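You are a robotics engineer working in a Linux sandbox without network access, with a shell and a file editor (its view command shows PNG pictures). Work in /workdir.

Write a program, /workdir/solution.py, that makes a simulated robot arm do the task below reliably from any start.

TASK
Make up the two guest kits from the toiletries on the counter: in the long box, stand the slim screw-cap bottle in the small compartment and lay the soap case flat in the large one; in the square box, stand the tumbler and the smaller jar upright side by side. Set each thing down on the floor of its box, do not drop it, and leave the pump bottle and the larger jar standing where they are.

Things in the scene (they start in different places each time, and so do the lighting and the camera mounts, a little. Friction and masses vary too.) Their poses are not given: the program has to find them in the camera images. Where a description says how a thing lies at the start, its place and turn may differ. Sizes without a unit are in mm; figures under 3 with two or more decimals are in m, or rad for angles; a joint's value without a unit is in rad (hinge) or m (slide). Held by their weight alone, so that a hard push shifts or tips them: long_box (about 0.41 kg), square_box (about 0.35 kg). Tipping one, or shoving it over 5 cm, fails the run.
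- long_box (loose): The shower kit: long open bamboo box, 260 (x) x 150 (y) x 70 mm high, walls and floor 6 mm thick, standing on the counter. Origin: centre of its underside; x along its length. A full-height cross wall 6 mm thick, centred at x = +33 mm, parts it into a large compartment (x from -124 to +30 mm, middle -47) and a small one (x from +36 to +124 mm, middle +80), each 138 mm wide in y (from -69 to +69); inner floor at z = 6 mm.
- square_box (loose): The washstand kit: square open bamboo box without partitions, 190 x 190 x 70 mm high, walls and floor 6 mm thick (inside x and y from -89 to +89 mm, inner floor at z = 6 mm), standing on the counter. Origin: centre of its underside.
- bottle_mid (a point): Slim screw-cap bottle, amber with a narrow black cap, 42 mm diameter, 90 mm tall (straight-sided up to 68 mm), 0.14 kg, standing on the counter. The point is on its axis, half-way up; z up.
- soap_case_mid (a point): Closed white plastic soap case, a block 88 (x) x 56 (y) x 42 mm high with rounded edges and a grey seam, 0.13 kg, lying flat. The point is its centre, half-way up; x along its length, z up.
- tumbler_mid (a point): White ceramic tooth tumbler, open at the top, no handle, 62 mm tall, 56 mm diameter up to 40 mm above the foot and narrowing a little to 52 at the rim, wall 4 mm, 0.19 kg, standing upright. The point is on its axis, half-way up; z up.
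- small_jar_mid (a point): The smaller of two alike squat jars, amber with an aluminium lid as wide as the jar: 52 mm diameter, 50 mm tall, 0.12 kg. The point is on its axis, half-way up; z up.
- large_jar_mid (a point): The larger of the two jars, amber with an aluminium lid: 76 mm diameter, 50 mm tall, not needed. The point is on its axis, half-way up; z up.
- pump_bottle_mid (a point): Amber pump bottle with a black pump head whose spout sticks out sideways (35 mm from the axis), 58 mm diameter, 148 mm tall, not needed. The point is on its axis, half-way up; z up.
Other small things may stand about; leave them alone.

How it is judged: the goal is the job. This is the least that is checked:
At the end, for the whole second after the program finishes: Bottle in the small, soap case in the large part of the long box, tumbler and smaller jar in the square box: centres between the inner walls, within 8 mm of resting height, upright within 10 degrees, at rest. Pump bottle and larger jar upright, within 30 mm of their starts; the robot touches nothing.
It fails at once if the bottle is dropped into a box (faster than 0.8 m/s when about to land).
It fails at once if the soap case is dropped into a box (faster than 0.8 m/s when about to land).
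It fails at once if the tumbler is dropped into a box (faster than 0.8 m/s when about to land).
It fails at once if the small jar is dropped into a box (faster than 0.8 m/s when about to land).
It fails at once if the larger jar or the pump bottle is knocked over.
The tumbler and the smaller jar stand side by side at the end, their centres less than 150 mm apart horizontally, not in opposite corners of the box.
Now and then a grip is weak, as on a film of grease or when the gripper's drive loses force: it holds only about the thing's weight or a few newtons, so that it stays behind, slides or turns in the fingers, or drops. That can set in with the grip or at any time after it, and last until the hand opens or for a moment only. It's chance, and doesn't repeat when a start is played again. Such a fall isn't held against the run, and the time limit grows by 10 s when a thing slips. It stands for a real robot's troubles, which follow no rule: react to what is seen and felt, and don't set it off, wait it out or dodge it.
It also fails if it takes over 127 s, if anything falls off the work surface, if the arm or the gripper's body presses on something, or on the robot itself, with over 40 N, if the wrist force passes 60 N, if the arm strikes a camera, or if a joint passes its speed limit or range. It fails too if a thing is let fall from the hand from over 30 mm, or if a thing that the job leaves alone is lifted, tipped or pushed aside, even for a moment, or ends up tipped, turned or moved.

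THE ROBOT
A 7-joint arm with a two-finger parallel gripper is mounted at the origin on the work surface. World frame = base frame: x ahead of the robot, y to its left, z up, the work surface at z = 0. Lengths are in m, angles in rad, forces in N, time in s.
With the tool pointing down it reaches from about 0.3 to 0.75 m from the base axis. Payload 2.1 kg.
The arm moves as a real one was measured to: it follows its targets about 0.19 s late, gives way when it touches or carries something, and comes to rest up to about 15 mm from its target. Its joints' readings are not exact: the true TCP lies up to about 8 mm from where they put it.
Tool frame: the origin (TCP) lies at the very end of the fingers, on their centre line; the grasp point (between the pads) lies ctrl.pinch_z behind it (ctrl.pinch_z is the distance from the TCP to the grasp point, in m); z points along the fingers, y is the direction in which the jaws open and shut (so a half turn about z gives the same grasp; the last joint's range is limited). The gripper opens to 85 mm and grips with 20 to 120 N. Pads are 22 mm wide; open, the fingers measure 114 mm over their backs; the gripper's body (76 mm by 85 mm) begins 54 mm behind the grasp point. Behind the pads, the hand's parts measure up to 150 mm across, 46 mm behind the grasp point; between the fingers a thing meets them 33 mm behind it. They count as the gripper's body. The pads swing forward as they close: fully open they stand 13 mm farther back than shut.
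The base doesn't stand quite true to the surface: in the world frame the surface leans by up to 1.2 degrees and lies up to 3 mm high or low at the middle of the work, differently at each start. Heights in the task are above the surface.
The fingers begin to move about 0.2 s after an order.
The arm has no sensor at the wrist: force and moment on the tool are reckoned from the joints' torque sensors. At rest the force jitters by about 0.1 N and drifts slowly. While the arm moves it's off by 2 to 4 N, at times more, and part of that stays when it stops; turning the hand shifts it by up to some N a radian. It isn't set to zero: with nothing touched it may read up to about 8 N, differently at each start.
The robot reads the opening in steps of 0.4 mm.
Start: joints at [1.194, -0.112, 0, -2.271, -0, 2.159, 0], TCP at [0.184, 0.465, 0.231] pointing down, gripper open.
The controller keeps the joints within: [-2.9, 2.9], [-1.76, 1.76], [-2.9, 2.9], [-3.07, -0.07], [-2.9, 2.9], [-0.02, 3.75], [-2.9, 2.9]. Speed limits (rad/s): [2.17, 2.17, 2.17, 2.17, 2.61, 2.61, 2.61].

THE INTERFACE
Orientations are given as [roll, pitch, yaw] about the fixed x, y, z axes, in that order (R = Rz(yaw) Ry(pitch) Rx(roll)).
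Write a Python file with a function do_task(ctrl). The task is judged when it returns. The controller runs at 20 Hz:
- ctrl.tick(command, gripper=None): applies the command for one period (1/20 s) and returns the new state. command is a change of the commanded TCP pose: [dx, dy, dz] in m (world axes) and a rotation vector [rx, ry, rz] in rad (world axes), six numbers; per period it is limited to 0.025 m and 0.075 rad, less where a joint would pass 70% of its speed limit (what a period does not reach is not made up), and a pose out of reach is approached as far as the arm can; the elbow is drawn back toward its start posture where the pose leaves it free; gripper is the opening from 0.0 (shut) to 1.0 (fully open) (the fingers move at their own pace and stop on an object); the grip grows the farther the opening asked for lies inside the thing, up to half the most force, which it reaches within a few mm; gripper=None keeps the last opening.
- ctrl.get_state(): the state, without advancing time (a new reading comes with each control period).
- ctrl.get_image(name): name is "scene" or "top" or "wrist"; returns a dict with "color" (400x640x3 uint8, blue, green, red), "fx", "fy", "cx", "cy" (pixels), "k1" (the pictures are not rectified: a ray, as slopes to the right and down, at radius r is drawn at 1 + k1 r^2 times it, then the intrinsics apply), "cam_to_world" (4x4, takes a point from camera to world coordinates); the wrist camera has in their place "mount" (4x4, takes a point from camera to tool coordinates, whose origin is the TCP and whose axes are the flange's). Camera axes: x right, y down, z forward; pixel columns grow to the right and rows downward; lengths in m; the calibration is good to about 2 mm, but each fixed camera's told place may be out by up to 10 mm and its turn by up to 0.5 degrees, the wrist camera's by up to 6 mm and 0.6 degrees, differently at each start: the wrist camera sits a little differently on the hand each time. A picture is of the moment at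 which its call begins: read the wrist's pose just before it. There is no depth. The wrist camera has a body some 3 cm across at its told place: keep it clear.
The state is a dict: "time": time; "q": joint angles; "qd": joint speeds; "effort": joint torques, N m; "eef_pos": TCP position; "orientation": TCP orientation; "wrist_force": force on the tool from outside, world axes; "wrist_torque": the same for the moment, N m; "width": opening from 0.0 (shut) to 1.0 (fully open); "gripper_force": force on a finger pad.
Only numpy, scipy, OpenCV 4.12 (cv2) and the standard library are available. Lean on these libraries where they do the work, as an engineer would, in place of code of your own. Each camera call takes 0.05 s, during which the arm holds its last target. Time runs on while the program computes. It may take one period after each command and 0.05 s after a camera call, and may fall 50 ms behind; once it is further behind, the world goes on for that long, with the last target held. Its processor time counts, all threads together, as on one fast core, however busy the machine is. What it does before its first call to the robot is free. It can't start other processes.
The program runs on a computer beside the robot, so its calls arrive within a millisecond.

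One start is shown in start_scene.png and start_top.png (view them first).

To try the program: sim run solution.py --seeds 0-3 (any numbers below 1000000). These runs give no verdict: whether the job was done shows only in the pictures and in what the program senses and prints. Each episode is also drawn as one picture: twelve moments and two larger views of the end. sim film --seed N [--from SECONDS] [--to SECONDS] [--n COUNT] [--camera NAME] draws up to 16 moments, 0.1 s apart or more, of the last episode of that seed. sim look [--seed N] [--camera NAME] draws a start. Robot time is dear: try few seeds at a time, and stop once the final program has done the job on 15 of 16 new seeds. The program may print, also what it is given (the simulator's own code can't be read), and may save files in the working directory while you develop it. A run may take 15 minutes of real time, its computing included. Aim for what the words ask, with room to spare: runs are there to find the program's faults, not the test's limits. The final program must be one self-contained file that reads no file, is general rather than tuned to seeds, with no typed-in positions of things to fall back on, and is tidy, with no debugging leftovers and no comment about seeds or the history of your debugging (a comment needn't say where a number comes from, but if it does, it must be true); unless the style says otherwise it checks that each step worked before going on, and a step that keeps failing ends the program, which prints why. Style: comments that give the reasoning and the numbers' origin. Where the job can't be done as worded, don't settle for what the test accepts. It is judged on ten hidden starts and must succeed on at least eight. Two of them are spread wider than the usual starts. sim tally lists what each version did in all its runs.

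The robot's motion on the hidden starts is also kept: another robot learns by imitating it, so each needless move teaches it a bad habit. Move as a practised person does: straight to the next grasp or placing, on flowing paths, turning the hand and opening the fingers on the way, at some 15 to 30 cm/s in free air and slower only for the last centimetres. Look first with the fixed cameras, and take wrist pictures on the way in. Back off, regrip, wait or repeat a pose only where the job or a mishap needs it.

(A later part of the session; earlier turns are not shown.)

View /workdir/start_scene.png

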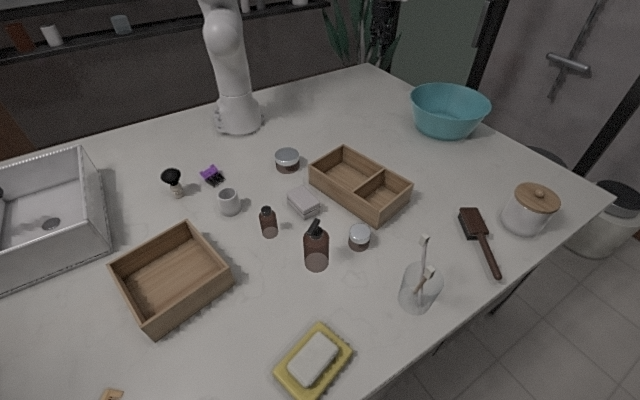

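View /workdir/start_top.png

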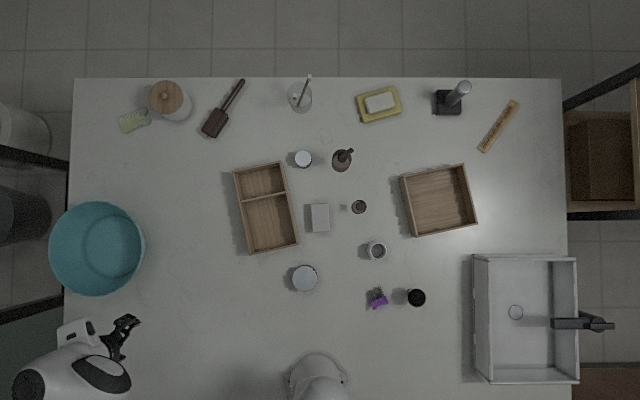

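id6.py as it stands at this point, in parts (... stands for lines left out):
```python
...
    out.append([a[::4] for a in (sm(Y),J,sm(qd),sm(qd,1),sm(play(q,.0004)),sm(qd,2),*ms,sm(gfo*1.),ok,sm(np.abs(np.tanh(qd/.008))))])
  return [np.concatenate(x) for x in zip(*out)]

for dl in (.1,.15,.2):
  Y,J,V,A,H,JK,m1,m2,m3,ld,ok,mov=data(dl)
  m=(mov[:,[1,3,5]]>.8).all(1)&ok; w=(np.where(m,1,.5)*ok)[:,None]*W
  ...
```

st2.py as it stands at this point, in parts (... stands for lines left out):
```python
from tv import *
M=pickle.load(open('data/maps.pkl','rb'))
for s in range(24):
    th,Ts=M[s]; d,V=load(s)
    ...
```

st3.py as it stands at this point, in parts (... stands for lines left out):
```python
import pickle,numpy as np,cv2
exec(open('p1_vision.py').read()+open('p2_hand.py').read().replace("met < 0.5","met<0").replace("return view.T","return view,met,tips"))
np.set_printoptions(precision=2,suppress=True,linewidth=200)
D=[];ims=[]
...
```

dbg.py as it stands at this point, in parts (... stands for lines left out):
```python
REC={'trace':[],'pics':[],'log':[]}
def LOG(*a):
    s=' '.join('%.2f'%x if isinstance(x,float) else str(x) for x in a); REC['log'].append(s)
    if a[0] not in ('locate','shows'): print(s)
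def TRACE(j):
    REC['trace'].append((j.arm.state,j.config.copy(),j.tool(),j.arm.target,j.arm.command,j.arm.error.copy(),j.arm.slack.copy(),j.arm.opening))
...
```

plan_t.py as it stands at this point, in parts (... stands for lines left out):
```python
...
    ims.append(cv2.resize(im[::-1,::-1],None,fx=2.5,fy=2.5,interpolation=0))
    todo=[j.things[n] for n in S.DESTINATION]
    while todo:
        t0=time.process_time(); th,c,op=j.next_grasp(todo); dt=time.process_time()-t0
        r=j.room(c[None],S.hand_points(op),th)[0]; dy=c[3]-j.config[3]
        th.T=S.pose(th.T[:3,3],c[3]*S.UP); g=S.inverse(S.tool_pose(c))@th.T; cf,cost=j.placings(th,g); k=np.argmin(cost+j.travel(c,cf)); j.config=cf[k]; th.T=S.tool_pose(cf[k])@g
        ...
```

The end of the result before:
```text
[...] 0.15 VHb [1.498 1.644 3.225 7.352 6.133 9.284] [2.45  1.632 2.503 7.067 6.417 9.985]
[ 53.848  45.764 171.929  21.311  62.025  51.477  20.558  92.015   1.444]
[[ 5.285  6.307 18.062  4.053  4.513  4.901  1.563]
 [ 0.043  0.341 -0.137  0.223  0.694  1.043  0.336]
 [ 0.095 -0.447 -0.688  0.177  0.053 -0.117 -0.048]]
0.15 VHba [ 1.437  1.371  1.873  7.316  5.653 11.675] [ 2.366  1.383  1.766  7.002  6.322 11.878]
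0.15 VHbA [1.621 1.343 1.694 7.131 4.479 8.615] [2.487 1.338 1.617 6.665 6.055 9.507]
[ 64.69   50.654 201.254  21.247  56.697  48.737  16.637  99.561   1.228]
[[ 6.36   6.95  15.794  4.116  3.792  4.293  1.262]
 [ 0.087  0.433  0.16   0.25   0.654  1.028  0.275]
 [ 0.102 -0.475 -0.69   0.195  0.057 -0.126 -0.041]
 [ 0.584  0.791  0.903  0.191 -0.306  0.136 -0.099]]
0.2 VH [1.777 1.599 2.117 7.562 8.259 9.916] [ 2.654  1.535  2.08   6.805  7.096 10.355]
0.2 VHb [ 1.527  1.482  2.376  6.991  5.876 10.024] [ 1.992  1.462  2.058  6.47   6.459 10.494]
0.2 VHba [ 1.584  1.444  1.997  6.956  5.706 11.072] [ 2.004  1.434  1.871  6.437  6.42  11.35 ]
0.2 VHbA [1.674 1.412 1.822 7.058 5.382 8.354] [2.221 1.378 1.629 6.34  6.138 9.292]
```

```bash
cd /workdir; python3 - <<'E'
s=open('id6.py').read().split('for dl in (.1,.15,.2)')[0]
s+='''
DS={dl:data(dl) for dl in (.05,.1,.15,.2,.25,.3,.35)}
for ages in ((.15,.2,.25),(.1,.15,.2,.25,.3),(.05,.1,.15,.2,.25,.3,.35),(.1,.15,.2,.25),(.15,.2,.25,.3)):
    _,J,V,A,H,JK,m1,m2,m3,ld,ok,mov=DS[.2];Y=np.mean([DS[a][0] for a in ages],0)
    m=(mov[:,[1,3,5]]>.8).all(1)&ok; w=(np.where(m,1,.5)*ok)[:,None]*W
    JT=J.transpose(0,2,1)
    def model(p,ret=False):
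        kq=np.exp(p[:7]);kx=np.repeat(np.exp(p[7:9]),3)
        K=JT@(kx[:,None]*J)+np.diag(kq);G=J@np.linalg.inv(K)
        X=np.concatenate([G*V[:,None],G*H[:,None],G],2)
        Xw=(X*w[...,None]).reshape(-1,X.shape[2]);c=np.linalg.solve(Xw.T@Xw+np.diag([1e-6]*7+[1e-5]*7+[1e-4]*7),Xw.T@(Y*w).ravel())
        return (c,Y-X@c) if ret else np.r_[((Y-X@c)*w).ravel(),6e-3*(p-p0)]
    p0=np.log([40,30,50,25,35,25,10,400,15.])
    p=least_squares(model,p0).x;c,res=model(p,1)
    print(ages,res[m].std(0)*1e3,res[ok].std(0)*1e3);print(np.exp(p));print(c.reshape(-1,7))
'''
open('id7.py','w').write(s)
E
python3 id7.py; python3 wv.py 1 25.5 31 1
```

View /workdir/pics/o.png

```text
(0.15, 0.2, 0.25) [1.578 1.477 2.511 7.02  5.962 9.826] [ 2.039  1.514  2.156  6.411  6.584 10.352]
[ 75.062  41.996 103.887   8.119  43.192  62.119  11.708 235.94    3.497]
[[ 1.694  3.167  3.075  2.012  1.309  2.809  0.293]
 [-0.006  0.704 -0.049  0.27   0.631  1.263  0.243]
 [-0.187 -0.73  -0.184  0.425  0.002 -0.098 -0.027]]
(0.1, 0.15, 0.2, 0.25, 0.3) [1.618 1.605 2.841 7.017 5.98  9.227] [2.072 1.613 2.376 6.441 6.574 9.89 ]
[ 71.195  40.714  96.09    8.097  45.696  64.412  11.926 240.818   3.465]
[[ 1.504  3.005  4.037  2.013  1.475  2.885  0.296]
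 [-0.04   0.696 -0.118  0.263  0.661  1.302  0.245]
 [-0.198 -0.733 -0.187  0.421 -0.002 -0.097 -0.026]]
(0.05, 0.1, 0.15, 0.2, 0.25, 0.3, 0.35) [1.735 1.903 3.416 7.019 6.018 8.538] [2.157 1.836 2.783 6.495 6.544 9.389]
[ 66.068  38.546  85.638   8.364  49.527  68.162  12.182 245.119   3.362]
[[ 1.224  2.767  5.314  2.029  1.719  3.027  0.298]
 [-0.088  0.672 -0.21   0.253  0.705  1.37   0.247]
 [-0.214 -0.729 -0.19   0.41  -0.01  -0.098 -0.024]]
(0.1, 0.15, 0.2, 0.25) [1.466 1.584 2.998 7.113 6.046 9.32 ] [2.224 1.606 2.442 6.708 6.336 9.951]
[ 57.794  45.071  85.284  17.056  50.569  57.39   14.033 151.417   2.601]
[[ 4.302  4.894  7.418  3.227  2.368  3.978  0.754]
 [ 0.021  0.501 -0.081  0.268  0.651  1.194  0.261]
 [-0.081 -0.571 -0.16   0.279  0.029 -0.114 -0.032]]
(0.15, 0.2, 0.25, 0.3) [1.88  1.666 2.219 7.797 8.678 9.511] [ 2.49   1.551  1.825  6.91   7.156 10.09 ]
[ 72.814  11.621 106.286  44.877  63.014  95.93    8.422 146.427   2.165]
[[-2.293  0.59  -2.434  3.438 -0.169  4.862 -0.078]
 [-0.008  0.143 -0.077  0.385  0.851  1.884  0.169]
 [-0.145 -0.333 -0.202  0.318  0.01  -0.284 -0.017]]
```

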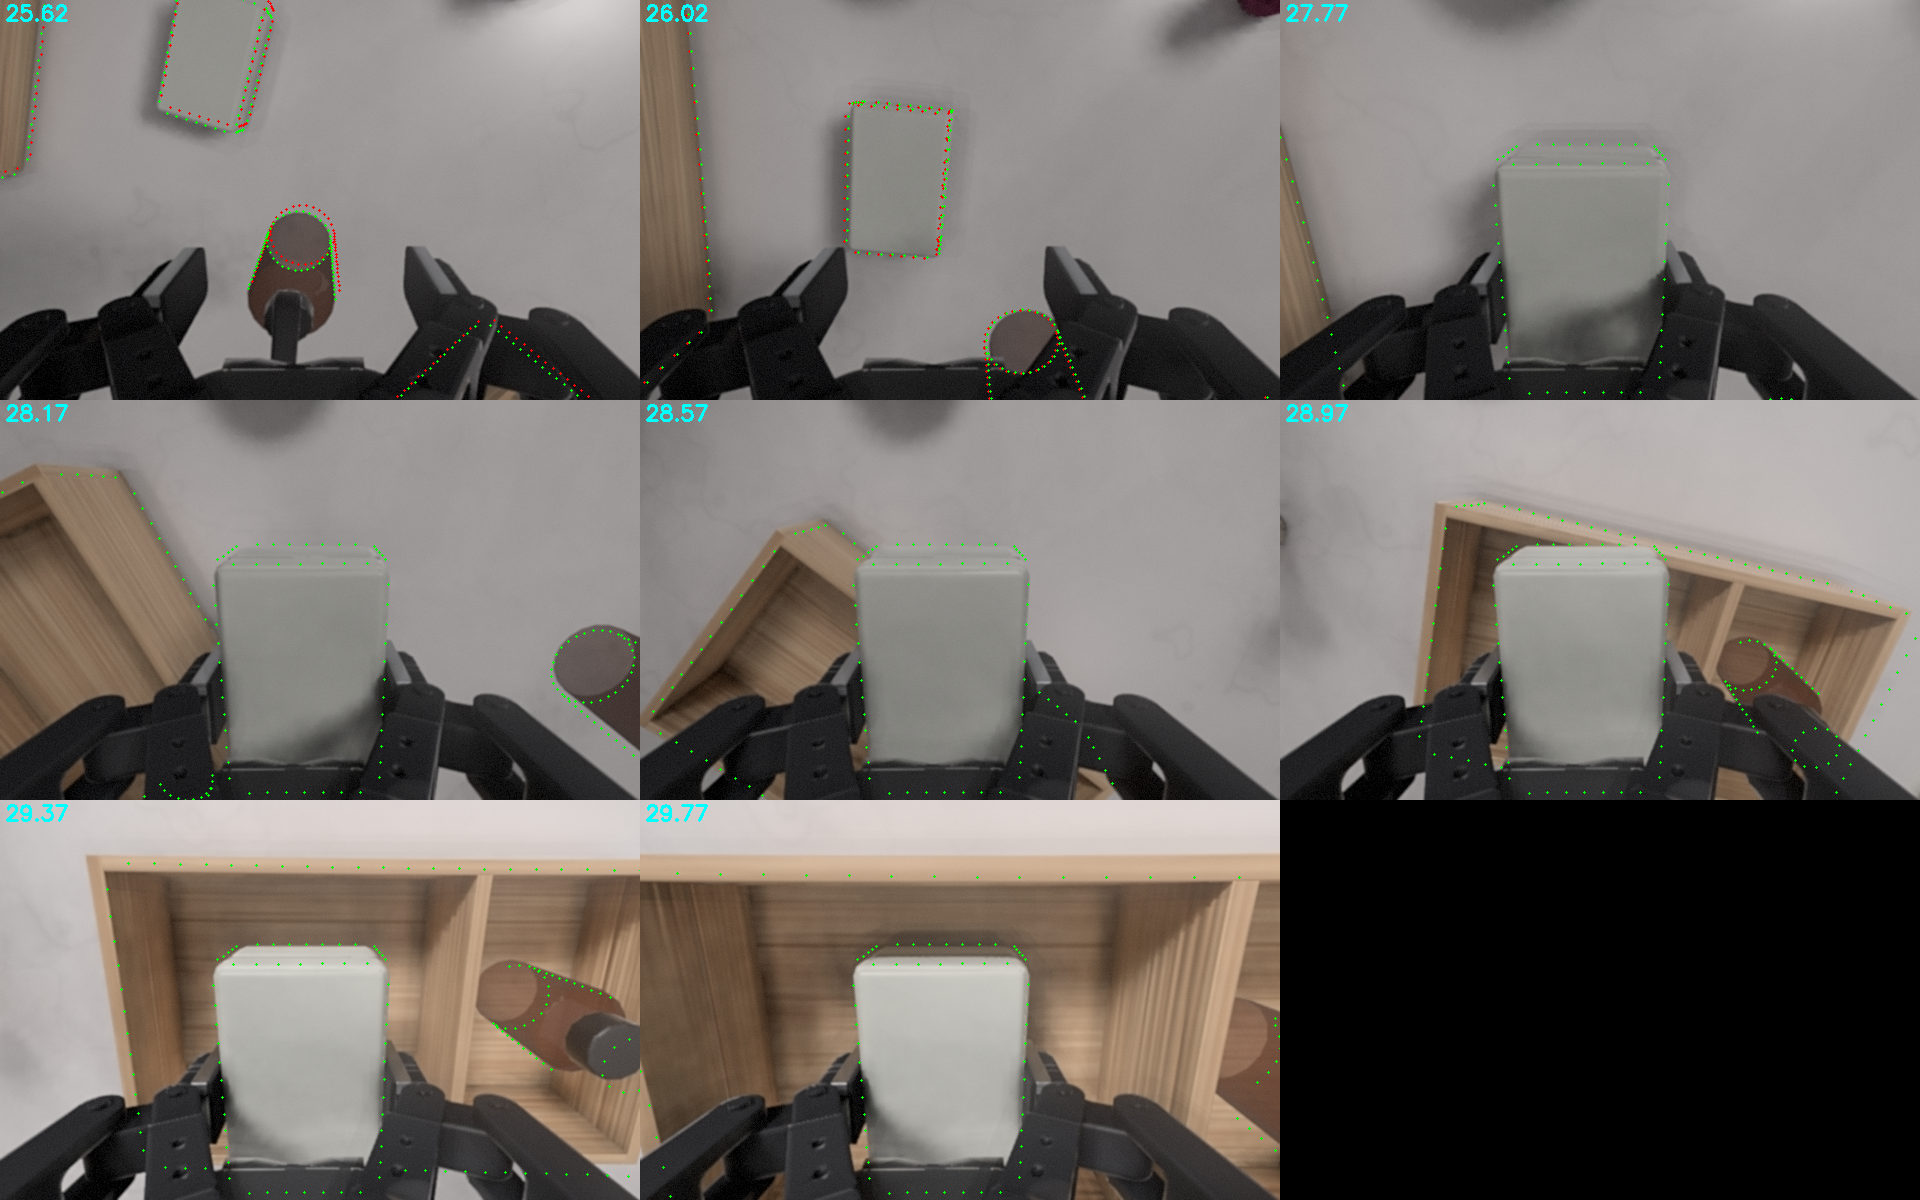

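```bash
cd /workdir; cat > seam.py <<'E'
from tv import *
M=pickle.load(open('data/maps.pkl','rb'));zs=np.arange(.008,.04,.002);tot=0
for s,(th,Ts) in M.items():
    d,V=load(s);v=V[1];v.T=Ts[1];t=th['soap case'];eye=S.apply(S.inverse(t.T),v.T[:3,3])
    p=S.grid(np.linspace(-.03,.03,7),[np.sign(eye[1])*.028],zs) if abs(eye[1])>abs(eye[0]) else S.grid([np.sign(eye[0])*.044],np.linspace(-.018,.018,7),zs)
    tot=tot+S.sample(v.image,v.project(S.apply(t.T,p)).reshape(7,-1,2))[...,0].mean(0)
print(dict(zip((zs*1e3).round().tolist(),(tot/24).round().tolist())))
E
python3 seam.py
python3 - <<'E'
from ed import edit
edit('p1_vision.py',
("from scipy import ndimage\n","from scipy import ndimage\nfrom scipy.linalg import block_diag\n"),
(('def fit(views','def likeness'),'''def spread(*sigmas):
    """The covariance of independent pose errors: six standard deviations for each body."""
    return np.diag(np.concatenate(sigmas) ** 2.0)


def fit(views, things, covariance, reaches, others=()):
    """Adjust the poses of cameras and things so that the modelled edges fall on the pictured ones.

    An iterated, robust Kalman update: `covariance` is that of the poses (cameras first), and the search along
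    each edge's normal narrows through `reaches`. Returns the share of the edges in view that were met, and the
    new covariance.
    """
    bodies = [*views, *things]
    values, vectors = np.linalg.eigh(covariance)
    root = vectors * np.sqrt(values.clip(0))
    moved = np.zeros(len(root))
    pairs = [(i, j) for i, view in enumerate(views) for j in range(len(views), len(bodies)) if view.sees(bodies[j])]
    met, information = 0.0, np.eye(len(root))
    for reach in reaches:
        blocks = []
        for i, j in pairs:
            view, thing = bodies[i], bodies[j]
            points, pixels, normals, kinds = view.outline(thing, [*things, *others], shown_only=True)
            if len(points) < 6:
                continue
            eye, R = view.T[:3, 3], view.T[:3, :3]
            p = (points - eye) @ R
            scale = view.focal[0] / p[:, 2].mean()                       # pixels per metre
            span = max(reach * scale, 1.5)
            offset, weight = view.edge_offsets(pixels, normals, kinds, span)
            n = normals * view.focal / p[:, 2:]
            pull = np.c_[n, -(n * p[:, :2]).sum(1) / p[:, 2]] @ R.T      # pixels of offset per metre of the point
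            J = (np.c_[pull, np.cross(points - thing.T[:3, 3], pull)] @ root[6 * j:6 * j + 6]
                 - np.c_[pull, np.cross(points - eye, pull)] @ root[6 * i:6 * i + 6])
            # Neighbouring edge points share their errors, so each counts as good to 1.5 pixels or 1.5 mm only.
            blocks.append((J / span, offset / span, weight, weight * (span / max(1.5, 0.0015 * scale)) ** 2))
        if not blocks:
            break
        J, offset, clear, weight = (np.concatenate(part) for part in zip(*blocks))
        step = np.zeros(len(root))
        for tolerance in (1.0, 0.6, 0.4, 0.4):
            w = weight / (1 + ((offset - J @ step) / tolerance) ** 2) ** 2
            information = J.T @ (J * w[:, None]) + np.eye(len(root))
            step = np.linalg.solve(information, J.T @ (w * offset) - moved)
        moved += step
        for body, delta in zip(bodies, (root @ step).reshape(-1, 6)):
            body.T = nudged(body.T, delta)
        met = np.mean((np.abs(offset - J @ step) < 0.6) & (clear > 0.3))
    return met, root @ np.linalg.solve(information, root.T)


'''),
(("    def outline(self, thing","        R = thing.T"),'''    def sees(self, thing):
        points = apply(thing.T, thing.shape.edges(apply(inverse(thing.T), self.T[:3, 3]))[::3, :3])
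        return self.usable.ravel()[self.index(self.project(points))].sum() >= 3

    def outline(self, thing, others=(), shown_only=False):
        """The thing's edges not hidden by others: points in space, pixels, outward normals, kinds."""
        rows = thing.shape.edges(apply(inverse(thing.T), self.T[:3, 3]))
        points = apply(thing.T, rows[:, :3])
        keep = np.ones(len(points), bool)
        if shown_only:
            keep = self.usable.ravel()[self.index(self.project(points))] > 0
        keep[keep] = self.unhidden(points[keep], thing, others)
        rows, points = rows[keep], points[keep]
'''),
(("    def rays(self","    def index("),""),
("s = np.arange(-reach - 1.0, reach + 1.01, 0.5)","s = np.arange(-np.ceil(reach) - 1, np.ceil(reach) + 1.01, 0.5)"),
("""        self.cells = cells

    def edges(self, eye):
        \"\"\"Only the outline: the wood's colour marks it whatever the light and the shadows do.\"\"\"
        rows = self.rows[self.facing(eye) == 1]
        rows[:, 9] = WOOD
        return rows
""",'''        self.cells = cells
        rims = []
        for x, half_length, half_width in cells:
            cell = Block((2 * half_length, 2 * half_width, self.height), spacing=0.010).rows
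            cell = cell[cell[:, 2] == self.height]
            rims.append(edge_rows(cell[:, :3] + [x, 0, 0], cell[:, 3:6], cell[:, 6:9] * [-1, -1, 0], MOUTH))
        self.rims = np.vstack(rims)

    def edges(self, eye):
        """The outline, which the wood's colour marks in any light; from close by also the rims' inner edges."""
        rows = self.rows[self.facing(eye) == 1]
        rows[:, 9] = WOOD
        return np.vstack([rows, self.rims]) if eye[2] < 0.45 else rows
'''),
("a white rim against its hollow","a bright rim against its hollow"),
("rings=[(r, 0, -1), (r, 0.036, 0), (r, 0.050, 1)], walls=[(r, 0, r, 0.050)]","rings=[(r - 0.001, 0, -1), (r, 0.036, 0), (r, 0.050, 1)], walls=[(r, 0, r, 0.050)]"),
("rings=[(0.029, 0, 1)], walls=[(0.029, 0, 0.029, 0.100)]","rings=[(0.0275, 0, 1)], walls=[(0.029, 0, 0.029, 0.100)]"),
("rings=[(0.021, 0, 1), (0.012, 0.090, 1)]","rings=[(0.0198, 0, 1), (0.0125, 0.090, 1)]"),
("(0.012, 0.076, 0.090)","(0.013, 0.076, 0.090)"),
("rest=np.eye(4), turns=None, count=5):","rest=np.eye(4), turns=None, tile_size=0.08):"),
("    tiles = np.floor(places[:, :2] / 0.08)","    tiles = np.floor(places[:, :2] / tile_size)"),
("likeness(thing, views, places[members] + thing.T[:3, 3] - places[members].mean(0))","likeness(thing, views, places[members] - places[members].mean(0), hiding)"),
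("    scores = np.zeros((len(places), len(turns)))\n","    hiding = others if tile_size < 0.05 else ()     # what hides the middle of a large tile says little of the rest\n    scores = np.zeros((len(places), len(turns)))\n"),
("def likeness(thing, views, places, others=()):\n    \"\"\"How well the pictures show the thing if it is moved to each of some nearby places;","def likeness(thing, views, shifts, others=()):\n    \"\"\"How well the pictures show the thing if it is moved by each of some small shifts;"),
("np.zeros((2, len(places)))","np.zeros((2, len(shifts)))"),
("view.project(places + thing.middle() - thing.T[:3, 3])","view.project(thing.middle() + shifts)"),
("thing.T[None, :3, 3], others","np.zeros((1, 3)), others"),
("range(count):\n        i, k","range(5):\n        i, k"),
("fit(views, [thing], FIXED, LEVEL * [0.005, 0.005, 0, 0, 0, 0.1 * (len(turns) > 1)], (2, 1.5), others)",
 "fit(views, [thing], spread(*[FIXED] * len(views), level(0.005, 0.1 * (len(turns) > 1))), (0.006, 0.004), others)"),
(("LEVEL = np.array","def candidates"),'''FIXED = np.zeros(6)


def level(shift, turn):
    """Standard deviations for a thing that rests on the counter."""
    return np.array([shift, shift, 0, 0, 0, turn])


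'''),
("fit([top], things, FIXED, LEVEL * 0.05, (5, 3))","free = [level(0.05, 0.05)] * 2\n    fit([top], things, spread(FIXED, *free), (0.015, 0.009))"),
("fit(views, things, FIXED_CAMERA_SIGMA, LEVEL * 0.05, (5, 4, 3, 2))","fit(views, things, spread(*[FIXED_CAMERA_SIGMA] * 2, *free), (0.015, 0.012, 0.009, 0.006))"),
("fit(views, things, FIXED_CAMERA_SIGMA / 3, LEVEL * [0.005, 0.005, 0, 0, 0, 0.1], (2, 1.5))","fit(views, things, spread(*[FIXED_CAMERA_SIGMA / 3] * 2, *[level(0.005, 0.05)] * len(things)), (0.006, 0.004))"),
("        total = np.zeros(len(shifts))\n","        total = -2 * (shifts ** 2).sum(1) / span ** 2       # of equally good matches, take the nearest\n"),
)
edit('p2_hand.py',
("met, _ = fit([view], tips, [0.005, 0.005, 0.005, 0.002, 0.002, 0.008], FIXED, (5, 4, 2, 2))","met, _ = fit([view], tips, spread([0.005, 0.005, 0.005, 0.002, 0.002, 0.008], FIXED), (0.002, 0.0015, 0.001, 0.001))"),
("    a = np.arange(0, 2 * np.pi, np.pi / 6)\n    for x, rx","    for x, rx"),
(("    for x, rx","    return np.array(points)"),'''    for x, rx, ry, back, count in [(0, 0.042, 0.047, 0.073, 12),          # the gripper's body
                                   (-0.066, 0.021, 0.021, 0.122, 6),      # the camera, with its 6 mm of doubt
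                                   (0, 0.060, 0.060, 0.165, 12),          # the flange
                                   (0, 0.100, 0.100, 0.230, 12)]:         # the wrist, which matters only when tilted
        points += list(circle(count) * [rx, ry, 0] + [x, 0, -back])
'''),
("clutter, shunned=()):","clutter, shunned=(), overview=0.0):"),
("    thing. Returns","    thing; its first two thirds stay above `overview`. Returns"),
("        lowest[[0, -1]] = np.max","        lowest = np.maximum(lowest, overview * (u < 0.67))\n        lowest[[0, -1]] = np.max"),
("speed = np.minimum(0.28,","speed = np.minimum(0.26,"),("28 cm/s in free air, easing in bends and at the ends, 4 cm/s","26 cm/s in free air, easing in bends and at the ends, 3.5 cm/s"),
("0.04 + 3.5 * np.maximum","0.035 + 2.8 * np.maximum"),("np.sqrt(0.9 / (bend","np.sqrt(0.7 / (bend"),
("2 * 0.7 * ds[min(i, j)]))      # 0.7","2 * 0.5 * ds[min(i, j)]))      # 0.5"),
(("# How far each joint trails","def jacobian"),'''# Fitted to logged free moves, which it matches to about 2 mm: the arm stands where it was sent LAG_AGES ago, less
# the give of a spring (in the joints and at the tool) under drag, friction and a constant torque. Only the ratios
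# of these numbers mean anything.
LAG_AGES = np.array([0.125, 0.175, 0.225])
JOINT_SPRING = np.diag([75, 42, 104, 8, 43, 62, 12])
TOOL_SPRING = np.diag([236, 236, 236, 3.5, 3.5, 3.5])
DRAG = np.array([1.7, 3.2, 3.1, 2.0, 1.3, 2.8, 0.3])
FRICTION = np.array([0, 0.70, 0, 0.27, 0.63, 1.26, 0.24])
BIAS = np.array([-0.19, -0.73, -0.18, 0.43, 0, -0.10, -0.03])
# The controller drops what would take a joint past 70% of its speed limit; stay under that.
JOINT_STEP = 0.62 * PERIOD * np.array([2.17] * 4 + [2.61] * 3)


'''),
(('    """Makes the measured','    def __init__(self, ctrl)'),'''    """Makes the measured tool pose follow a target 0.2 s late: the modelled give is fed forward, and what error
    remains is estimated and taken off the command."""

'''),
("        self.opening = STROKE\n","        self.rate = np.zeros(7)         # the joint speeds that the targets ask for\n        self.opening = STROKE\n"),
("        self.sent = [(self.state[\"time\"], self.command)]\n","        self.sent = [(self.state[\"time\"], self.command)]\n        self.last_step = self.state[\"time\"] - PERIOD\n"),
)
s=open('p2_hand.py').read()
s=s[:s.index('    def step(self, target')]+'''    def step(self, target, touching=False):
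        """One control period. While touching, an error in height is the contact's doing and is not fought."""
        self.state = self.ctrl.get_state()
        here, now = self.pose(), self.state["time"]
        gaps = np.array([difference(here, T) for _, T in self.sent])
        error = [np.interp(now - LAG_AGES, [t for t, _ in self.sent], g).mean() for g in gaps.T]
        self.error += 0.15 * np.array([1, 1, not touching, 1, 1, 1]) * (np.clip(error, -0.04, 0.04) - self.error)

        J = jacobian(self.state["q"], here[:3, 3])
        to_joints = np.linalg.pinv(J)
        turned = to_joints @ difference(target, self.target)
        self.rate += 0.6 * (turned / max(now - self.last_step, PERIOD) - self.rate)
        self.slack += np.clip(np.clip(self.slack + turned / 0.001, -1, 1) - self.slack, -0.7, 0.7)
        self.target, self.last_step = target, now
        give = J @ np.linalg.solve(JOINT_SPRING + J.T @ TOOL_SPRING @ J, DRAG * self.rate + FRICTION * self.slack + BIAS)

        move = difference(nudged(target, give - self.error), self.command)
        move /= max(1, np.linalg.norm(move[:3]) / 0.0245, np.linalg.norm(move[3:]) / 0.074,
                    np.max(np.abs(to_joints @ move) / JOINT_STEP))
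        self.command = nudged(self.command, move)
        self.state = self.ctrl.tick(move.tolist(), float(np.clip(self.opening / STROKE, 0, 1)))
        self.sent = self.sent[-6:] + [(self.state["time"], nudged(self.command, -give))]
'''
open('p2_hand.py','w').write(s)
edit('p1_vision.py',("from scipy.linalg import block_diag\n",""))
E
cat > p3_task.py <<'E'


# ---------------------------------------------------------------- choosing grasps and placings

DESTINATION = {"bottle": ("long box", 1), "soap case": ("long box", 0),
               "tumbler": ("square box", 0), "small jar": ("square box", 0)}
PARTNER = {"tumbler": "small jar", "small jar": "tumbler"}
LEFT_ALONE = ("pump bottle", "large jar")
# Height of the fingertips above a thing's foot: low enough for a good hold on the straight part of its sides,
# high enough that its top stays short of the linkage, 33 mm behind the grasp point.
TIP_HEIGHT = {"bottle": 0.043, "soap case": 0.017, "tumbler": 0.021, "small jar": 0.017}
ROOMY = 0.014           # clearance beyond which more is of no use
TIGHTEST = 0.002        # and below which a move is not tried
RELEASE_GAP = 0.012     # the jaws open by this much to let go
BARRED = 100            # the cost of what cannot be done; all other costs are in metres of travel


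def room_cost(room):
    return 4000 * np.maximum(ROOMY - room, 0) ** 2 + BARRED * (room < TIGHTEST)


def travel_cost(a, b):
    return np.linalg.norm((a - b)[..., :2], axis=-1) + 0.08 * np.abs(a - b)[..., 3]


def reachable(configs, cost):
    """Each configuration with every whole turn of yaw added that the last joint allows, and its cost.

    That joint stands at about bearing minus yaw and ends at 2.9; keep well inside that, and inside the reach.
    """
    wrist = np.linalg.norm(swept(configs, np.array([[0, 0, -0.28]]))[:, 0, :2], axis=1)
    cost = cost + BARRED * ((wrist < 0.27) | (wrist > 0.78) | (np.abs(configs[:, 4]) > 1.0))
    configs, cost = np.vstack([configs + [0, 0, 0, k * 2 * np.pi, 0] for k in (-1, 0, 1)]), np.tile(cost, 3)
    twist = np.abs(np.arctan2(configs[:, 1], configs[:, 0]) - configs[:, 3])
    cost = cost + 0.2 * np.maximum(twist - 1.6, 0) + BARRED * (twist > 2.6)
    return configs[twist < 3.2], cost[twist < 3.2]


def upright(thing):
    return thing.T[2, 2] > 0.9


def upright_tilt(grip):
    """The hand's tilt at which a thing, held as `grip`, is upright."""
    return np.arctan2(grip[0, 2], -grip[2, 2])


class Planner:
    """Chooses where to take things and where to put them, from the map."""

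    def __init__(self, things, clutter, pinch_z):
        self.things, self.clutter, self.pinch_z = things, clutter, pinch_z

    def others(self, thing):
        return [t for t in self.things.values() if t is not thing]

    def box_of(self, thing):
        return self.things[DESTINATION[thing.name][0]]

    def floor_at(self, points):
        inside = [rectangle_distance(*apply(inverse(self.things[name].T), points)[..., :2].T, shape.half) < 0
                  for name, shape in BOXES.items()]
        return Box.FLOOR * np.any(inside, 0)

    def in_box(self, thing):
        box = self.box_of(thing)
        x, *half = box.shape.cells[DESTINATION[thing.name][1]]
        p = apply(inverse(box.T), thing.middle())
        return upright(thing) and rectangle_distance(p[0] - x, p[1], half) < 0.005 - thing.shape.width / 2

    def unfinished(self):
        """The things still to be moved. The pair must end less than 150 mm apart, or the jar moves again."""
        todo = [self.things[name] for name in DESTINATION if not self.in_box(self.things[name])]
        tumbler, small_jar = self.things["tumbler"], self.things["small jar"]
        if not todo and np.linalg.norm(tumbler.middle() - small_jar.middle()) > 0.135:
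            return [small_jar]
        return todo

    def room(self, configs, points, thing):
        """The clearance of the given tool points from everything but the thing, at each configuration."""
        p = swept(configs, points)
        # Clutter is seen only roughly and may be a shadow, so it is avoided but never rules a move out.
        room = np.maximum(self.clutter.distance(p).min(1) - 0.004, TIGHTEST)
        reach = np.linalg.norm(p[0, :, :2] - configs[0, :2], axis=1).max() + 2 * ROOMY
        for other in self.others(thing):
            if other.distance(configs[:, :3] * [1, 1, 0]).min() < reach:
                room = np.minimum(room, other.distance(p).min(1))
        return room

    def spots(self, thing):
        """Where in its box a thing may go, and a cost for each spot."""
        box = self.box_of(thing)
        if thing.name not in PARTNER:
            return apply(box.T, np.array([[box.shape.cells[DESTINATION[thing.name][1]][0], 0, Box.FLOOR]])), np.zeros(1)
        # 39 mm off the middle shares the spare room evenly between the two things and the walls. The corners
        # serve when the other thing has fallen in somewhere awkward.
        offsets = np.vstack([0.039 * circle(4), grid([-0.048, 0.048], [-0.048, 0.048], [0])])
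        spots, cost = apply(box.T, offsets + Box.FLOOR * UP), np.repeat([0, 0.5], 4)
        partner = self.things[PARTNER[thing.name]]
        if self.in_box(partner):
            apart = np.linalg.norm(spots - partner.T[:3, 3], axis=1)
            cost = cost + 20 * np.abs(apart - 0.078) + BARRED * (apart > 0.125)
        return spots, cost

    def placings(self, thing, grip, spots, cost, yaws, tilt):
        """The hand configurations that set the thing, held as `grip`, down on the spots, and their costs."""
        load = apply(grip, surface_points(thing.shape))
        middle = load.mean(0)
        configs = np.c_[np.repeat(spots, len(yaws), 0), np.tile(wrap(yaws), len(spots)), np.full(len(spots) * len(yaws), tilt)]
        R = tool_pose(configs)[:, :3, :3]
        up = R[0, 2]
        lift = load @ up - np.min(load @ up)
        configs[:, :3] += lift.mean() * UP - R @ middle
        load = load + np.maximum(0.025 - lift, 0)[:, None] * up       # the floor under it is no obstacle
        room = self.room(configs, np.vstack([hand_points(thing.shape.width + RELEASE_GAP), load]), thing)
        return reachable(configs, room_cost(room) + np.repeat(cost, len(yaws)))

    def placings_in_box(self, thing, grip):
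        # The soap case goes in square to the walls; a round thing may face any way.
        step = np.pi / 2 if isinstance(thing.shape, Block) else np.pi / 8
        yaws = yaw_of(self.box_of(thing).T) + np.arange(0, 2 * np.pi, step)
        return self.placings(thing, grip, *self.spots(thing), yaws, upright_tilt(grip))

    def placings_on_counter(self, thing, grip, config):
        """Free spots nearby for setting a thing down to grasp it anew: upright if the hand can tilt so far."""
        spots = grid(*[np.arange(-0.24, 0.25, 0.04)] * 2, [0]) + config[:3] * [1, 1, 0]
        free = np.min([t.distance(spots + 0.02 * UP) for t in (self.clutter, *self.others(thing))], 0)
        keep = (free > 0.07) & (self.floor_at(spots) == 0) & (np.abs(np.hypot(*spots[:, :2].T) - 0.52) < 0.14)
        if not keep.any():
            return config[None], np.array([BARRED])
        stands = abs(upright_tilt(grip)) <= 1.0
        return self.placings(thing, grip, spots[keep], 10 * np.maximum(0.11 - free[keep], 0) + (1 if stands else 3),
                             config[3] + np.arange(8) * np.pi / 4, upright_tilt(grip) if stands else config[4])

    def best_placing(self, thing, grip, config):
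        configs, cost = self.placings_in_box(thing, grip)
        if cost.min() >= BARRED:
            configs, cost = self.placings_on_counter(thing, grip, config)
        cost = cost + travel_cost(config, configs)
        return configs[cost.argmin()], cost.min()

    def grasps(self, thing):
        """Ways to take a thing, plainest first: (extra cost, opening, configurations that differ only in yaw).

        The plain one is centred and straight down; a narrower opening, a higher hold, a shift along the soap
        case or a tilt are for the tight spots. A fallen thing is taken across its axis with the hand tilted, so
        that tilting the other way stands it up.
        """
        if upright(thing):
            is_block = isinstance(thing.shape, Block)
            yaws = yaw_of(thing.T) + np.arange(0, 2 * np.pi, np.pi if is_block else np.pi / 18)
            height = thing.T[2, 3] + TIP_HEIGHT[thing.name] + self.pinch_z
            ways = grid([0.022, 0.013], [0, 0.007], [0, 0.013, -0.013, 0.026, -0.026] if is_block else [0],
                        [0, 0.25, -0.25, 0.45, -0.45])
            ways = [(np.abs(way - ways[0]) @ [10, 10, 6, 0.8], yaws, *way) for way in ways]
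        else:
            axis = np.arctan2(thing.T[1, 2], thing.T[0, 2])
            top = apply(thing.T, surface_points(thing.shape))[:, 2].max()
            height = max(thing.middle()[2] + 0.005, top - 0.028)
            ways = [(10 * (0.022 - gap), np.array([axis + flip]), gap, 0, 0, tilt)
                    for gap, flip, tilt in grid([0.022, 0.013], [0, np.pi], [0.8, -0.8, 0.65, -0.65, 0.3, -0.3, 0])]
        for cost, yaws, gap, higher, shift, tilt in sorted(ways, key=lambda way: way[0]):
            configs = np.c_[np.tile([*thing.middle()[:2], height + higher], (len(yaws), 1)), wrap(yaws), np.full(len(yaws), tilt)]
            configs[:, :2] += shift * np.c_[np.cos(yaws), np.sin(yaws)]
            configs[:, :3] += tool_pose(configs)[:, :3, 2] * (self.pinch_z + setback(thing.shape.width))
            yield cost, thing.shape.width + gap, configs

    def next_grasp(self, config):
        """(thing, configuration, opening) of the cheapest grasp, its placing included. So the nearest thing
        with room for the fingers comes first, which makes room for the hemmed-in ones."""
        best = (BARRED, None)
        for thing in self.unfinished():
            carry = np.linalg.norm(self.spots(thing)[0] - thing.middle(), axis=1).min()       # due in any order
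            for extra, opening, configs in self.grasps(thing):
                if extra + np.linalg.norm(thing.middle()[:2] - config[:2]) + 0.2 * (extra > 0) > best[0]:
                    break
                grip = inverse(tool_pose(configs[0])) @ thing.T
                configs, cost = reachable(configs, extra + room_cost(self.room(configs, hand_points(opening), thing)))
                if cost.min() >= best[0]:
                    continue
                places, place_cost = self.placings_in_box(thing, grip)
                if place_cost.min() >= BARRED and not upright(thing):
                    places, place_cost = self.placings_on_counter(thing, grip, configs[cost.argmin()])
                cost += travel_cost(config, configs) + (place_cost + travel_cost(configs[:, None], places)).min(1) - carry
                if cost.min() < best[0]:
                    best = (cost.min(), (thing, configs[cost.argmin()], opening))
        if best[0] > BARRED / 2:
            raise Failure("no room to take the " + " or the ".join(t.name for t in self.unfinished()))
        return best[1]


# ---------------------------------------------------------------- the job

FIRM = 25               # N on a pad: a sound grip reads about 60
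MISHAPS_ALLOWED = 4     # for any one thing


class Mishap(Exception):
    """Something went wrong that another try may put right."""

    def __init__(self, thing, text):
        super().__init__(f"{thing.name}: {text}")
        self.thing = thing


class Job:
    def __init__(self, ctrl):
        self.ctrl = ctrl
        self.mount = find_mount(ctrl.get_image("wrist"))
        self.fixed = {name: self.fixed_view(name) for name in ("top", "scene")}
        self.things = survey(*self.fixed.values())
        self.clutter = Clutter(self.fixed.values(), self.things.values())
        self.plan = Planner(self.things, self.clutter, ctrl.pinch_z)
        self.arm = Arm(ctrl)
        self.config = np.r_[self.arm.pose()[:3, 3], yaw_of(self.arm.pose()), 0]     # the hand's target
        self.base = np.eye(4)           # takes the poses that the arm reads into the counter's frame
        self.blend = np.zeros(6)        # the part of the latest corrections still to be eased in
        # The doubt about the wrist camera's pose (when at self.last_eye) and about each thing. At first it is
        # the arm's 8 mm, the fixed cameras' 10 mm and the counter's lean.
        self.covariance = spread([0.008, 0.008, 0.006, 0.012, 0.012, 0.010], *[level(0.0015, 0.015)] * len(self.things))
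        self.last_eye = self.tool() @ self.mount
        self.held = self.grip = None    # the thing in the hand, and its pose in the tool frame
        self.grip_width = 0.0
        self.taken_at = None            # the configuration at which it was grasped
        self.weak = False               # whether that grip has shown itself weak
        self.unchecked = None           # a thing just set down, to be checked on the way up

    def fixed_view(self, name, T=None):
        shots = [self.ctrl.get_image(name) for _ in range(2)]       # the mean of two has less noise
        return View(shots, np.array(shots[0]["cam_to_world"]) if T is None else T)

    def tool(self):
        return self.base @ self.arm.pose()

    # ------------------------------------------------------------ looking from the wrist

    def wrist_view(self):
        self.arm.state = self.ctrl.get_state()
        view = View([self.ctrl.get_image("wrist")], self.mount)
        # The hand fills the picture below its fingertips, except for the gap between the pads.
        pad, tip = self.arm.width() / 2 - 0.002, -setback(self.arm.width())
        (left, row), (right, _), (_, palm) = view.project(
            np.array([[-0.013, pad, tip], [-0.013, -pad, tip], [-0.034, 0, -0.100]])).astype(int)
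        view.usable[palm:] = view.usable[row:, :left] = view.usable[row:, right:] = 0
        view.T = self.tool() @ self.mount
        return view

    def rows_of(self, thing):
        return 6 + 6 * list(self.things.values()).index(thing) + np.arange(6)

    def put_on_map(self, thing, T, doubt=0.003):
        thing.T, rows = T, self.rows_of(thing)
        self.covariance[rows] = self.covariance[:, rows] = 0
        self.covariance[rows, rows] = level(doubt, 0.04) ** 2

    def doubt(self):
        return np.sqrt(self.covariance[0, 0] + self.covariance[1, 1])

    def locate(self, view):
        """Correct the hand's place in the map, and the map itself, from a wrist picture."""
        # The doubt grows as the hand travels (the joint readings' errors change) and turns (the mount's does).
        step = difference(view.T, self.last_eye)
        way, turn = np.linalg.norm(step[:3]), np.linalg.norm(step[3:])
        lever = np.eye(len(self.covariance))
        lever[:3, 3:6] = np.cross(np.eye(3), step[:3]).T
        self.covariance = lever @ self.covariance @ lever.T
        self.covariance[:6, :6] += spread([0.0005 + 0.012 * way + 0.002 * turn] * 3, [0.001 + 0.008 * way + 0.007 * turn] * 3)
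        self.last_eye = view.T

        things = self.plan.others(self.held)
        load = [Thing(self.held.name, self.held.shape, self.tool() @ self.grip)] if self.held else []
        rows = np.ix_(*[np.concatenate([np.arange(6), *map(self.rows_of, things)])] * 2)
        saved = [(body, body.T) for body in (view, *things)]
        if self.doubt() > 0.008:
            slide_camera(view, [t for t in things if view.sees(t)], 0.021, 0.003, (0, -0.008, 0.008))
        met, covariance = fit([view], things, self.covariance[rows], (0.008, 0.004, 0.002), load)
        LOG("locate", self.arm.state["time"], [t.name[:2] for t in things if view.sees(t)], met, self.doubt() * 1e3, np.sqrt(covariance[0, 0] + covariance[1, 1]) * 1e3, difference(view.T @ inverse(self.mount), self.tool()) * 1e3)
        if met < 0.4:
            for body, T in saved:
                body.T = T
        else:
            self.covariance[rows] = covariance
            self.base = view.T @ inverse(self.mount) @ inverse(self.arm.pose())

    def shows(self, view, thing):
        """The share of the thing's edges found where the map has them; None if too little of it is in view."""
        points, pixels, normals, kinds = view.outline(thing, self.things.values(), shown_only=True)
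        if len(points) < max(15, 0.4 * len(view.outline(thing)[0])):
            return None
        span = 0.0015 * view.focal[0] / np.linalg.norm(points - view.T[:3, 3], axis=1).mean()
        offset, weight = view.edge_offsets(pixels, normals, kinds, 1.5 * span)
        LOG("shows", thing.name, np.mean((np.abs(offset) < span) & (weight > 0.3)), len(points))
        return np.mean((np.abs(offset) < span) & (weight > 0.3))

    def check_placed(self, view):
        thing = self.unchecked
        share = self.shows(view, thing) if thing else None
        if share is not None:
            self.unchecked = None
            LOG("placed", thing.name, share, apply(inverse(self.plan.box_of(thing).T), thing.T[:3, 3]) * 1e3)
            if share < 0.35:
                raise Mishap(thing, "not standing where it was set down")

    def check_grip(self, view):
        """If the thing is not where it was grasped, find how far it has slid down and turned between the pads."""
        thing, tool = self.held, view.T @ inverse(self.mount)
        thing.T = tool @ self.grip
        before = self.shows(view, thing)
        if before is None or before > 0.5:
            return
        pivot = pose((0, 0, -self.ctrl.pinch_z))
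        poses = [tool @ pivot @ pose(rotvec=(0, turn, 0)) @ pose(-slide * tool[2, :3]) @ inverse(pivot) @ self.grip
                 for slide, turn in grid(np.arange(0, 0.036, 0.003), np.arange(-0.6, 0.61, 0.06))]
        scores = [score(Thing(thing.name, thing.shape, T), [view], ()) for T in poses]
        thing.T = poses[int(np.argmax(scores))]
        LOG("inhand", thing.name, before, max(scores), self.shows(view, thing), difference(inverse(tool) @ thing.T, self.grip) * 1e3)
        if (self.shows(view, thing) or 0) > before + 0.2:
            self.grip, self.weak = inverse(tool) @ thing.T, True
            raise Mishap(thing, "has slid in the fingers")

    # ------------------------------------------------------------ moving

    def hold(self, touching=False):
        """One period with the target at self.config."""
        self.blend *= 0.7
        self.arm.step(nudged(inverse(self.base) @ tool_pose(self.config), self.blend), touching)
        TRACE(self)

    def force(self):
        return np.array(self.arm.state["wrist_force"])

    def follow(self, path, thing, anchor=None, on_picture=None, on_step=None, creep=0.0):
        """Run along a path for the sake of a thing, taking wrist pictures on the way and bending the path's
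        end after the anchor's newly seen pose. The callbacks are told the share of the crossing done and the
        height above the end; on_step may return True to end the move there."""
        times = time_path(path, creep)
        planned, shift = anchor and anchor.T, np.zeros(5)
        clock, pictured, forces = 0.0, 0.05, [self.force()] * 10
        last = self.ctrl.get_state()["time"] - PERIOD
        while clock < times[-1]:
            # The arm holds still for a picture; half of that is made up, which keeps the motion even.
            now = self.ctrl.get_state()["time"]
            clock, last = clock + np.clip(now - last, PERIOD, 1.5 * PERIOD), now
            point = np.array([np.interp(clock, times, column) for column in path.T])
            self.config = point[:5] + point[5] * shift
            share, height = point[5], self.tool()[2, 3] - path[-1, 2]
            self.hold(touching=share > 0.98 and height < creep)
            if on_step and on_step(share, height):
                return
            # The force reading wanders by some N in motion, so only a quick, large change is a knock.
            forces = forces[1:] + [self.force()]
            if np.linalg.norm(forces[-1] - np.median(forces, 0)) > 12:
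                self.back_off()
                raise Mishap(thing, "the hand met something")
            if on_picture and clock > pictured + 0.42 and (share < 0.98 or height > 0.045 + creep):
                pictured, before = clock, inverse(self.base) @ tool_pose(self.config)
                try:
                    on_picture(self.wrist_view(), share, height)
                finally:
                    if anchor:
                        turn = wrap(yaw_of(anchor.T) - yaw_of(planned)) if isinstance(anchor.shape, Block) else 0
                        shift = np.r_[apply(anchor.T @ inverse(planned), path[-1, :3]) - path[-1, :3], turn, 0]
                    self.config = point[:5] + share * shift
                    self.blend += difference(before, inverse(self.base) @ tool_pose(self.config))

    def back_off(self):
        """Stop pushing on: return to where the hand was a moment ago, and rise a little."""
        self.config[:3] = apply(self.base, self.arm.sent[0][1][:3, 3] + self.arm.error[:3])
        self.config[2] = max(self.config[2], self.tool()[2, 3]) + 0.015
        for _ in range(8):
            self.hold(touching=True)

    def path_to(self, goal, opening, overview=0.0):
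        points = [hand_points(self.arm.width()), hand_points(opening)]
        shunned = []
        if self.held:
            points.append(apply(self.grip, surface_points(self.held.shape)))
            shunned = [self.things[name] for name in LEFT_ALONE]        # a slip must not land on these
        return plan_path(self.config, goal, np.vstack(points), self.plan.others(self.held), self.clutter, shunned, overview)

    def jaws(self, opening, done):
        self.arm.opening = opening
        for _ in range(16):
            self.hold(touching=True)
            if done():
                return True
        return False

    def open_jaws(self, thing):
        opening = thing.shape.width + RELEASE_GAP
        if not self.jaws(opening, lambda: self.arm.width() > opening - RELEASE_GAP / 2):
            raise Failure("the fingers do not open")

    # ------------------------------------------------------------ the steps

    def pick(self, thing, config, opening):
        LOG("next", thing.name, self.ctrl.get_state()["time"], config, opening, self.plan.room(config[None], hand_points(opening), thing) * 1e3)
        seen = 0.0

        def on_step(share, height):
            if share > 0.03:            # clear of the last box, the jaws take their next opening
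                self.arm.opening = opening

        def on_picture(view, share, height):
            nonlocal seen
            self.locate(view)
            self.check_placed(view)
            seen = max(seen, self.shows(view, thing) or 0)
            if share > 0.98 and seen < 0.35:
                raise Mishap(thing, "not where it was seen")

        if np.linalg.norm(config[:2] - self.config[:2]) < 0.03:
            self.arm.opening = opening
        # Until the hand has been located it keeps high, where its camera takes in several things at once.
        overview = 0.19 if self.doubt() > 0.008 else 0.0
        self.follow(self.path_to(config, opening, overview), thing, thing, on_picture, on_step)
        for _ in range(20):             # the fingers start 0.2 s after the order, by when the last 4 mm are done
            if np.linalg.norm(self.tool()[:3, 3] - self.config[:3]) < 0.004:
                break
            self.hold()
        # 10 mm inside the thing is deep enough for the full grip, and the jaws cannot snap shut if it escapes.
        firm = self.jaws(thing.shape.width - 0.010, lambda: self.arm.state["gripper_force"] > FIRM)
        if not firm and abs(self.arm.width() - thing.shape.width) < 0.005:
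            print(f"{thing.name}: weak grip, gripping again")
            self.open_jaws(thing)
            firm = self.jaws(thing.shape.width - 0.010, lambda: self.arm.state["gripper_force"] > FIRM)
        LOG("grip", thing.name, self.arm.state["time"], self.arm.width() * 1e3, self.arm.state["gripper_force"], (inverse(self.tool()) @ thing.T)[:3, 3] * 1e3, (self.tool()[:3, 3] - self.config[:3]) * 1e3)
        if not firm or abs(self.arm.width() - thing.shape.width) > 0.006:
            raise Mishap(thing, "no firm grip")
        # The jaws centre the thing and square it up; its height and its place along the pads stay.
        grip = inverse(self.tool()) @ thing.T
        self.grip = inverse(tool_pose([0, 0, 0, 0, upright_tilt(grip)]))
        self.grip[:3, 3] = grip[:3, 3] * [1, 0, 1]
        self.held, self.grip_width, self.taken_at, self.weak = thing, self.arm.width(), self.config.copy(), False

    def place(self):
        thing = self.held
        if self.weak and np.linalg.norm(self.config[:2] - self.taken_at[:2]) < 0.06:
            # A weak grip noticed early is not worth the journey: put the thing back and take it afresh.
            spot = self.taken_at[None, :3] * [1, 1, 0]
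            configs, cost = self.plan.placings(thing, self.grip, spot + self.plan.floor_at(spot) * UP, [0],
                                               self.taken_at[3:4], np.clip(upright_tilt(self.grip), -0.8, 0.8))
            goal = np.r_[self.taken_at[:2], configs[0, 2], self.taken_at[3], configs[0, 4]]
        else:
            goal, cost = self.plan.best_placing(thing, self.grip, self.config)
            if cost >= BARRED:
                raise Failure(f"no room to set the {thing.name} down")
        floor = float(self.plan.floor_at(goal[:3]))
        overshoot = 0.018               # the target goes on below the floor, until the floor is felt
        lifts, heights = [], []

        def on_step(share, height):
            if self.arm.width() < self.grip_width - 0.005:
                self.held, thing.T = None, self.tool() @ self.grip
                raise Mishap(thing, "slipped from the fingers")
            if self.arm.state["gripper_force"] < FIRM and not self.weak:
                self.weak = True
                if share < 0.1:
                    raise Mishap(thing, "the grip has weakened")
            lifts.append(self.force()[2])
            heights.append(height)
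            if share < 0.98 or len(heights) < 5 or height > overshoot + 0.035:
                return False
            # Landed: the force jumps, or near the floor the hand stalls although its target sinks on.
            stalled = height < overshoot + 0.008 and 0 <= abs(heights[-4] - height) < 0.0012 and self.config[2] < goal[2] - 0.004
            return lifts[-1] - np.median(lifts[-10:]) > 3.5 or stalled

        def on_picture(view, share, height):
            self.locate(view)
            self.check_grip(view)

        anchor = self.plan.box_of(thing) if floor else None
        path = self.path_to(goal - [0, 0, overshoot, 0, 0], self.grip_width)
        self.follow(path, thing, anchor, on_picture, on_step, creep=overshoot + 0.003)
        LOG("down", thing.name, self.arm.state["time"], (self.tool() @ self.grip)[2, 3] * 1e3, (self.tool()[:3, 3] - self.config[:3]) * 1e3, np.round(lifts[-8:], 1), np.round(np.array(heights[-8:]) * 1e3, 1))
        self.config[2] = self.tool()[2, 3] - 0.002
        self.open_jaws(thing)
        T = self.tool() @ self.grip
        if T[2, 2] > 0.9:
            T = pose((*T[:2, 3], floor), yaw_of(T) * UP)
        self.put_on_map(thing, T)
        self.held, self.unchecked = None, thing

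    def rise(self, thing):
        """Straight up until the fingers are clear of the thing and the boxes; the view from there."""
        goal = np.r_[self.config[:2], max(self.config[2], 0.13), self.config[3:]]
        self.follow(straight_path(self.config, goal), thing)
        view = self.wrist_view()
        self.locate(view)
        return view

    def find_again(self, thing):
        """After a mishap: let go, and look for the thing, first under the hand, then with the fixed cameras."""
        self.unchecked = None
        lost_at = thing.middle()
        self.open_jaws(thing)
        if upright(thing):
            self.put_on_map(thing, pose((*lost_at[:2], self.plan.floor_at(lost_at)), yaw_of(thing.T) * UP), 0.005)
        if (self.shows(self.rise(thing), thing) or 0) > 0.6 and upright(thing):
            return
        # Drawn back toward its base the arm hides little from above; the second lookout shows that little.
        bearing = np.arctan2(lost_at[1], lost_at[0])
        for swing, radius in ((0, 0.2), (-0.8 * np.sign(bearing), 1.0)):
            lookout = np.array([0.33 * np.cos(bearing + swing), 0.33 * np.sin(bearing + swing), 0.24, self.config[3] + swing, 0])
            self.follow(self.path_to(lookout, self.arm.opening), thing)
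            for _ in range(4):
                self.hold()
            views = [self.fixed_view(name, view.T) for name, view in self.fixed.items()]
            places = busy_places(views[0], work_area())
            places = places[np.linalg.norm(places[:, :2] - lost_at[:2], axis=1) < radius]
            places[:, 2] = self.plan.floor_at(places)
            found = search_fallen(thing, views, places, self.plan.others(thing))
            if found is not None:
                self.put_on_map(thing, found)
                return
        raise Failure(f"the {thing.name} is lost, or lies in a way that cannot be put right")

    def run(self):
        mishaps = dict.fromkeys(DESTINATION, 0)
        lost = None
        while True:
            try:
                if lost:
                    self.find_again(lost)
                    lost = None
                elif self.held:
                    self.place()
                elif self.plan.unfinished():
                    self.pick(*self.plan.next_grasp(self.config))
                elif self.unchecked:
                    self.check_placed(self.rise(self.unchecked))
                    self.unchecked = None
                else:
                    return
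            except Mishap as mishap:
                print(mishap)
                LOG("mishap", str(mishap), self.arm.state["time"])
                mishaps[mishap.thing.name] += 1
                if mishaps[mishap.thing.name] > MISHAPS_ALLOWED:
                    raise Failure(f"the {mishap.thing.name} keeps going wrong") from None
                lost = None if self.held else mishap.thing


def do_task(ctrl):
    try:
        Job(ctrl).run()
        print("Both kits are made up.")
    except Failure as why:
        print("Stopped:", why)
E
cat >> p1_vision.py <<'E'


def search_fallen(thing, views, places, others):
    """The pose of a dropped thing, standing or lying on one of the places; None if it is not to be seen."""
    shape = thing.shape
    for other in others:
        places = places[other.distance(places + 0.025 * UP) > 0.016]
    if not len(places):
        return None
    toppled = pose((-shape.height / 2, 0, shape.half[0] if isinstance(shape, Block) else shape.radius), (0, np.pi / 2, 0))
    best = (SURE + 0.05, None)
    for rest, turns in ((np.eye(4), shape.turns), (toppled, np.arange(0, 2 * np.pi, np.pi / 10))):
        for found in candidates(thing.name, views, places, others, rest, turns, tile_size=0.045):
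            LOG("cand", found.T[:3, 3], found.T[:3, 2], score(found, views, others))
            best = max(best, (score(found, views, others), found.T), key=lambda entry: entry[0])
        if best[0] > 0.5:               # plainly standing
            break
    return best[1]
E
sed -i "s/('locate','shows')/('locate','shows','cand','mishap')/" dbg.py; sh mk.sh; sed -i 's/from tv import/from tv import/' st3.py; python3 st3.py | tail -4;  sed -i 's/todo=\[j.things.*/todo=j.plan.unfinished();P=j.plan/; s/j.next_grasp(todo)/P.next_grasp(j.config)/; s/j\.room/P.room/; s/j\.placings(/P.placings_in_box(/; s/j\.travel/S.travel_cost/' plan_t.py;  OMP_NUM_THREADS=1 python3 plan_t.py "[0,1,10,18,21,23]"
```

```text
{8.0: 92.0, 10.0: 95.0, 12.0: 98.0, 14.0: 101.0, 16.0: 105.0, 18.0: 107.0, 20.0: 109.0, 22.0: 106.0, 24.0: 101.0, 26.0: 96.0, 28.0: 96.0, 30.0: 100.0, 32.0: 106.0, 34.0: 109.0, 36.0: 112.0, 38.0: 116.0}
21 [ 0.89  1.84  3.33 -0.02 -0.01 -0.58] 0.81
22 [-3.09  2.23 -0.12  0.03 -0.02  1.01] 0.71
23 [-2.27  2.29  6.83 -0.06 -0.   -2.23] 0.78
[-1.85  1.41  3.07 -0.   -0.01 -0.28] [2.39 2.14 2.49 0.05 0.01 1.53]
 0 3.4s | sm  20ms r16 g22 t0.00 y+0.4-0.2 c0.03 | bo   7ms r56 g22 t0.00 y-1.2-0.1 c0.00 | tu  20ms r27 g22 t0.00 y-0.9-0.1 c0.02 | so  23ms r10 g22 t0.00 y+1.0+1.3 c0.05 
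 1 3.5s | sm  12ms r13 g22 t0.00 y+0.2+0.1 c0.00 | bo   4ms r66 g22 t0.00 y-0.5-0.3 c0.00 | tu   8ms r29 g22 t0.00 y+0.2+0.2 c0.02 | so   3ms r75 g22 t0.00 y-0.8-1.6 c0.05 
10 4.6s | bo  13ms r23 g22 t0.00 y-1.0-0.0 c0.00 | sm 118ms r56 g22 t0.00 y+0.0+0.1 c0.00 | tu  81ms r36 g22 t0.00 y-0.1+0.1 c0.00 | so  66ms r10 g22 t0.00 y-1.0+2.1 c0.05 
18 3.1s | sm  14ms r21 g22 t0.00 y+0.2+0.2 c0.00 | tu  10ms r13 g22 t0.00 y-0.1+0.1 c0.00 | bo   5ms r37 g22 t0.00 y-0.4-1.1 c0.00 | so   2ms r32 g22 t0.00 y+0.3+0.9 c0.07 
21 3.4s | bo   7ms r40 g22 t0.00 y-0.7-0.4 c0.00 | tu 133ms r55 g22 t0.00 y-0.1-0.3 c0.00 | sm 109ms r51 g22 t0.00 y-0.1+0.1 c0.00 | so 109ms r 5 g13 t0.25 y+1.4+0.1 c0.05 
23 3.4s | so  20ms r50 g22 t0.00 y-0.5+0.6 c0.05 | tu  17ms r15 g22 t0.00 y+0.1-0.0 c0.03 | bo   9ms r22 g22 t0.00 y-0.7-0.6 c0.00 | sm   6ms r164 g22 t0.00 y+0.1+0.8 c0.01
```

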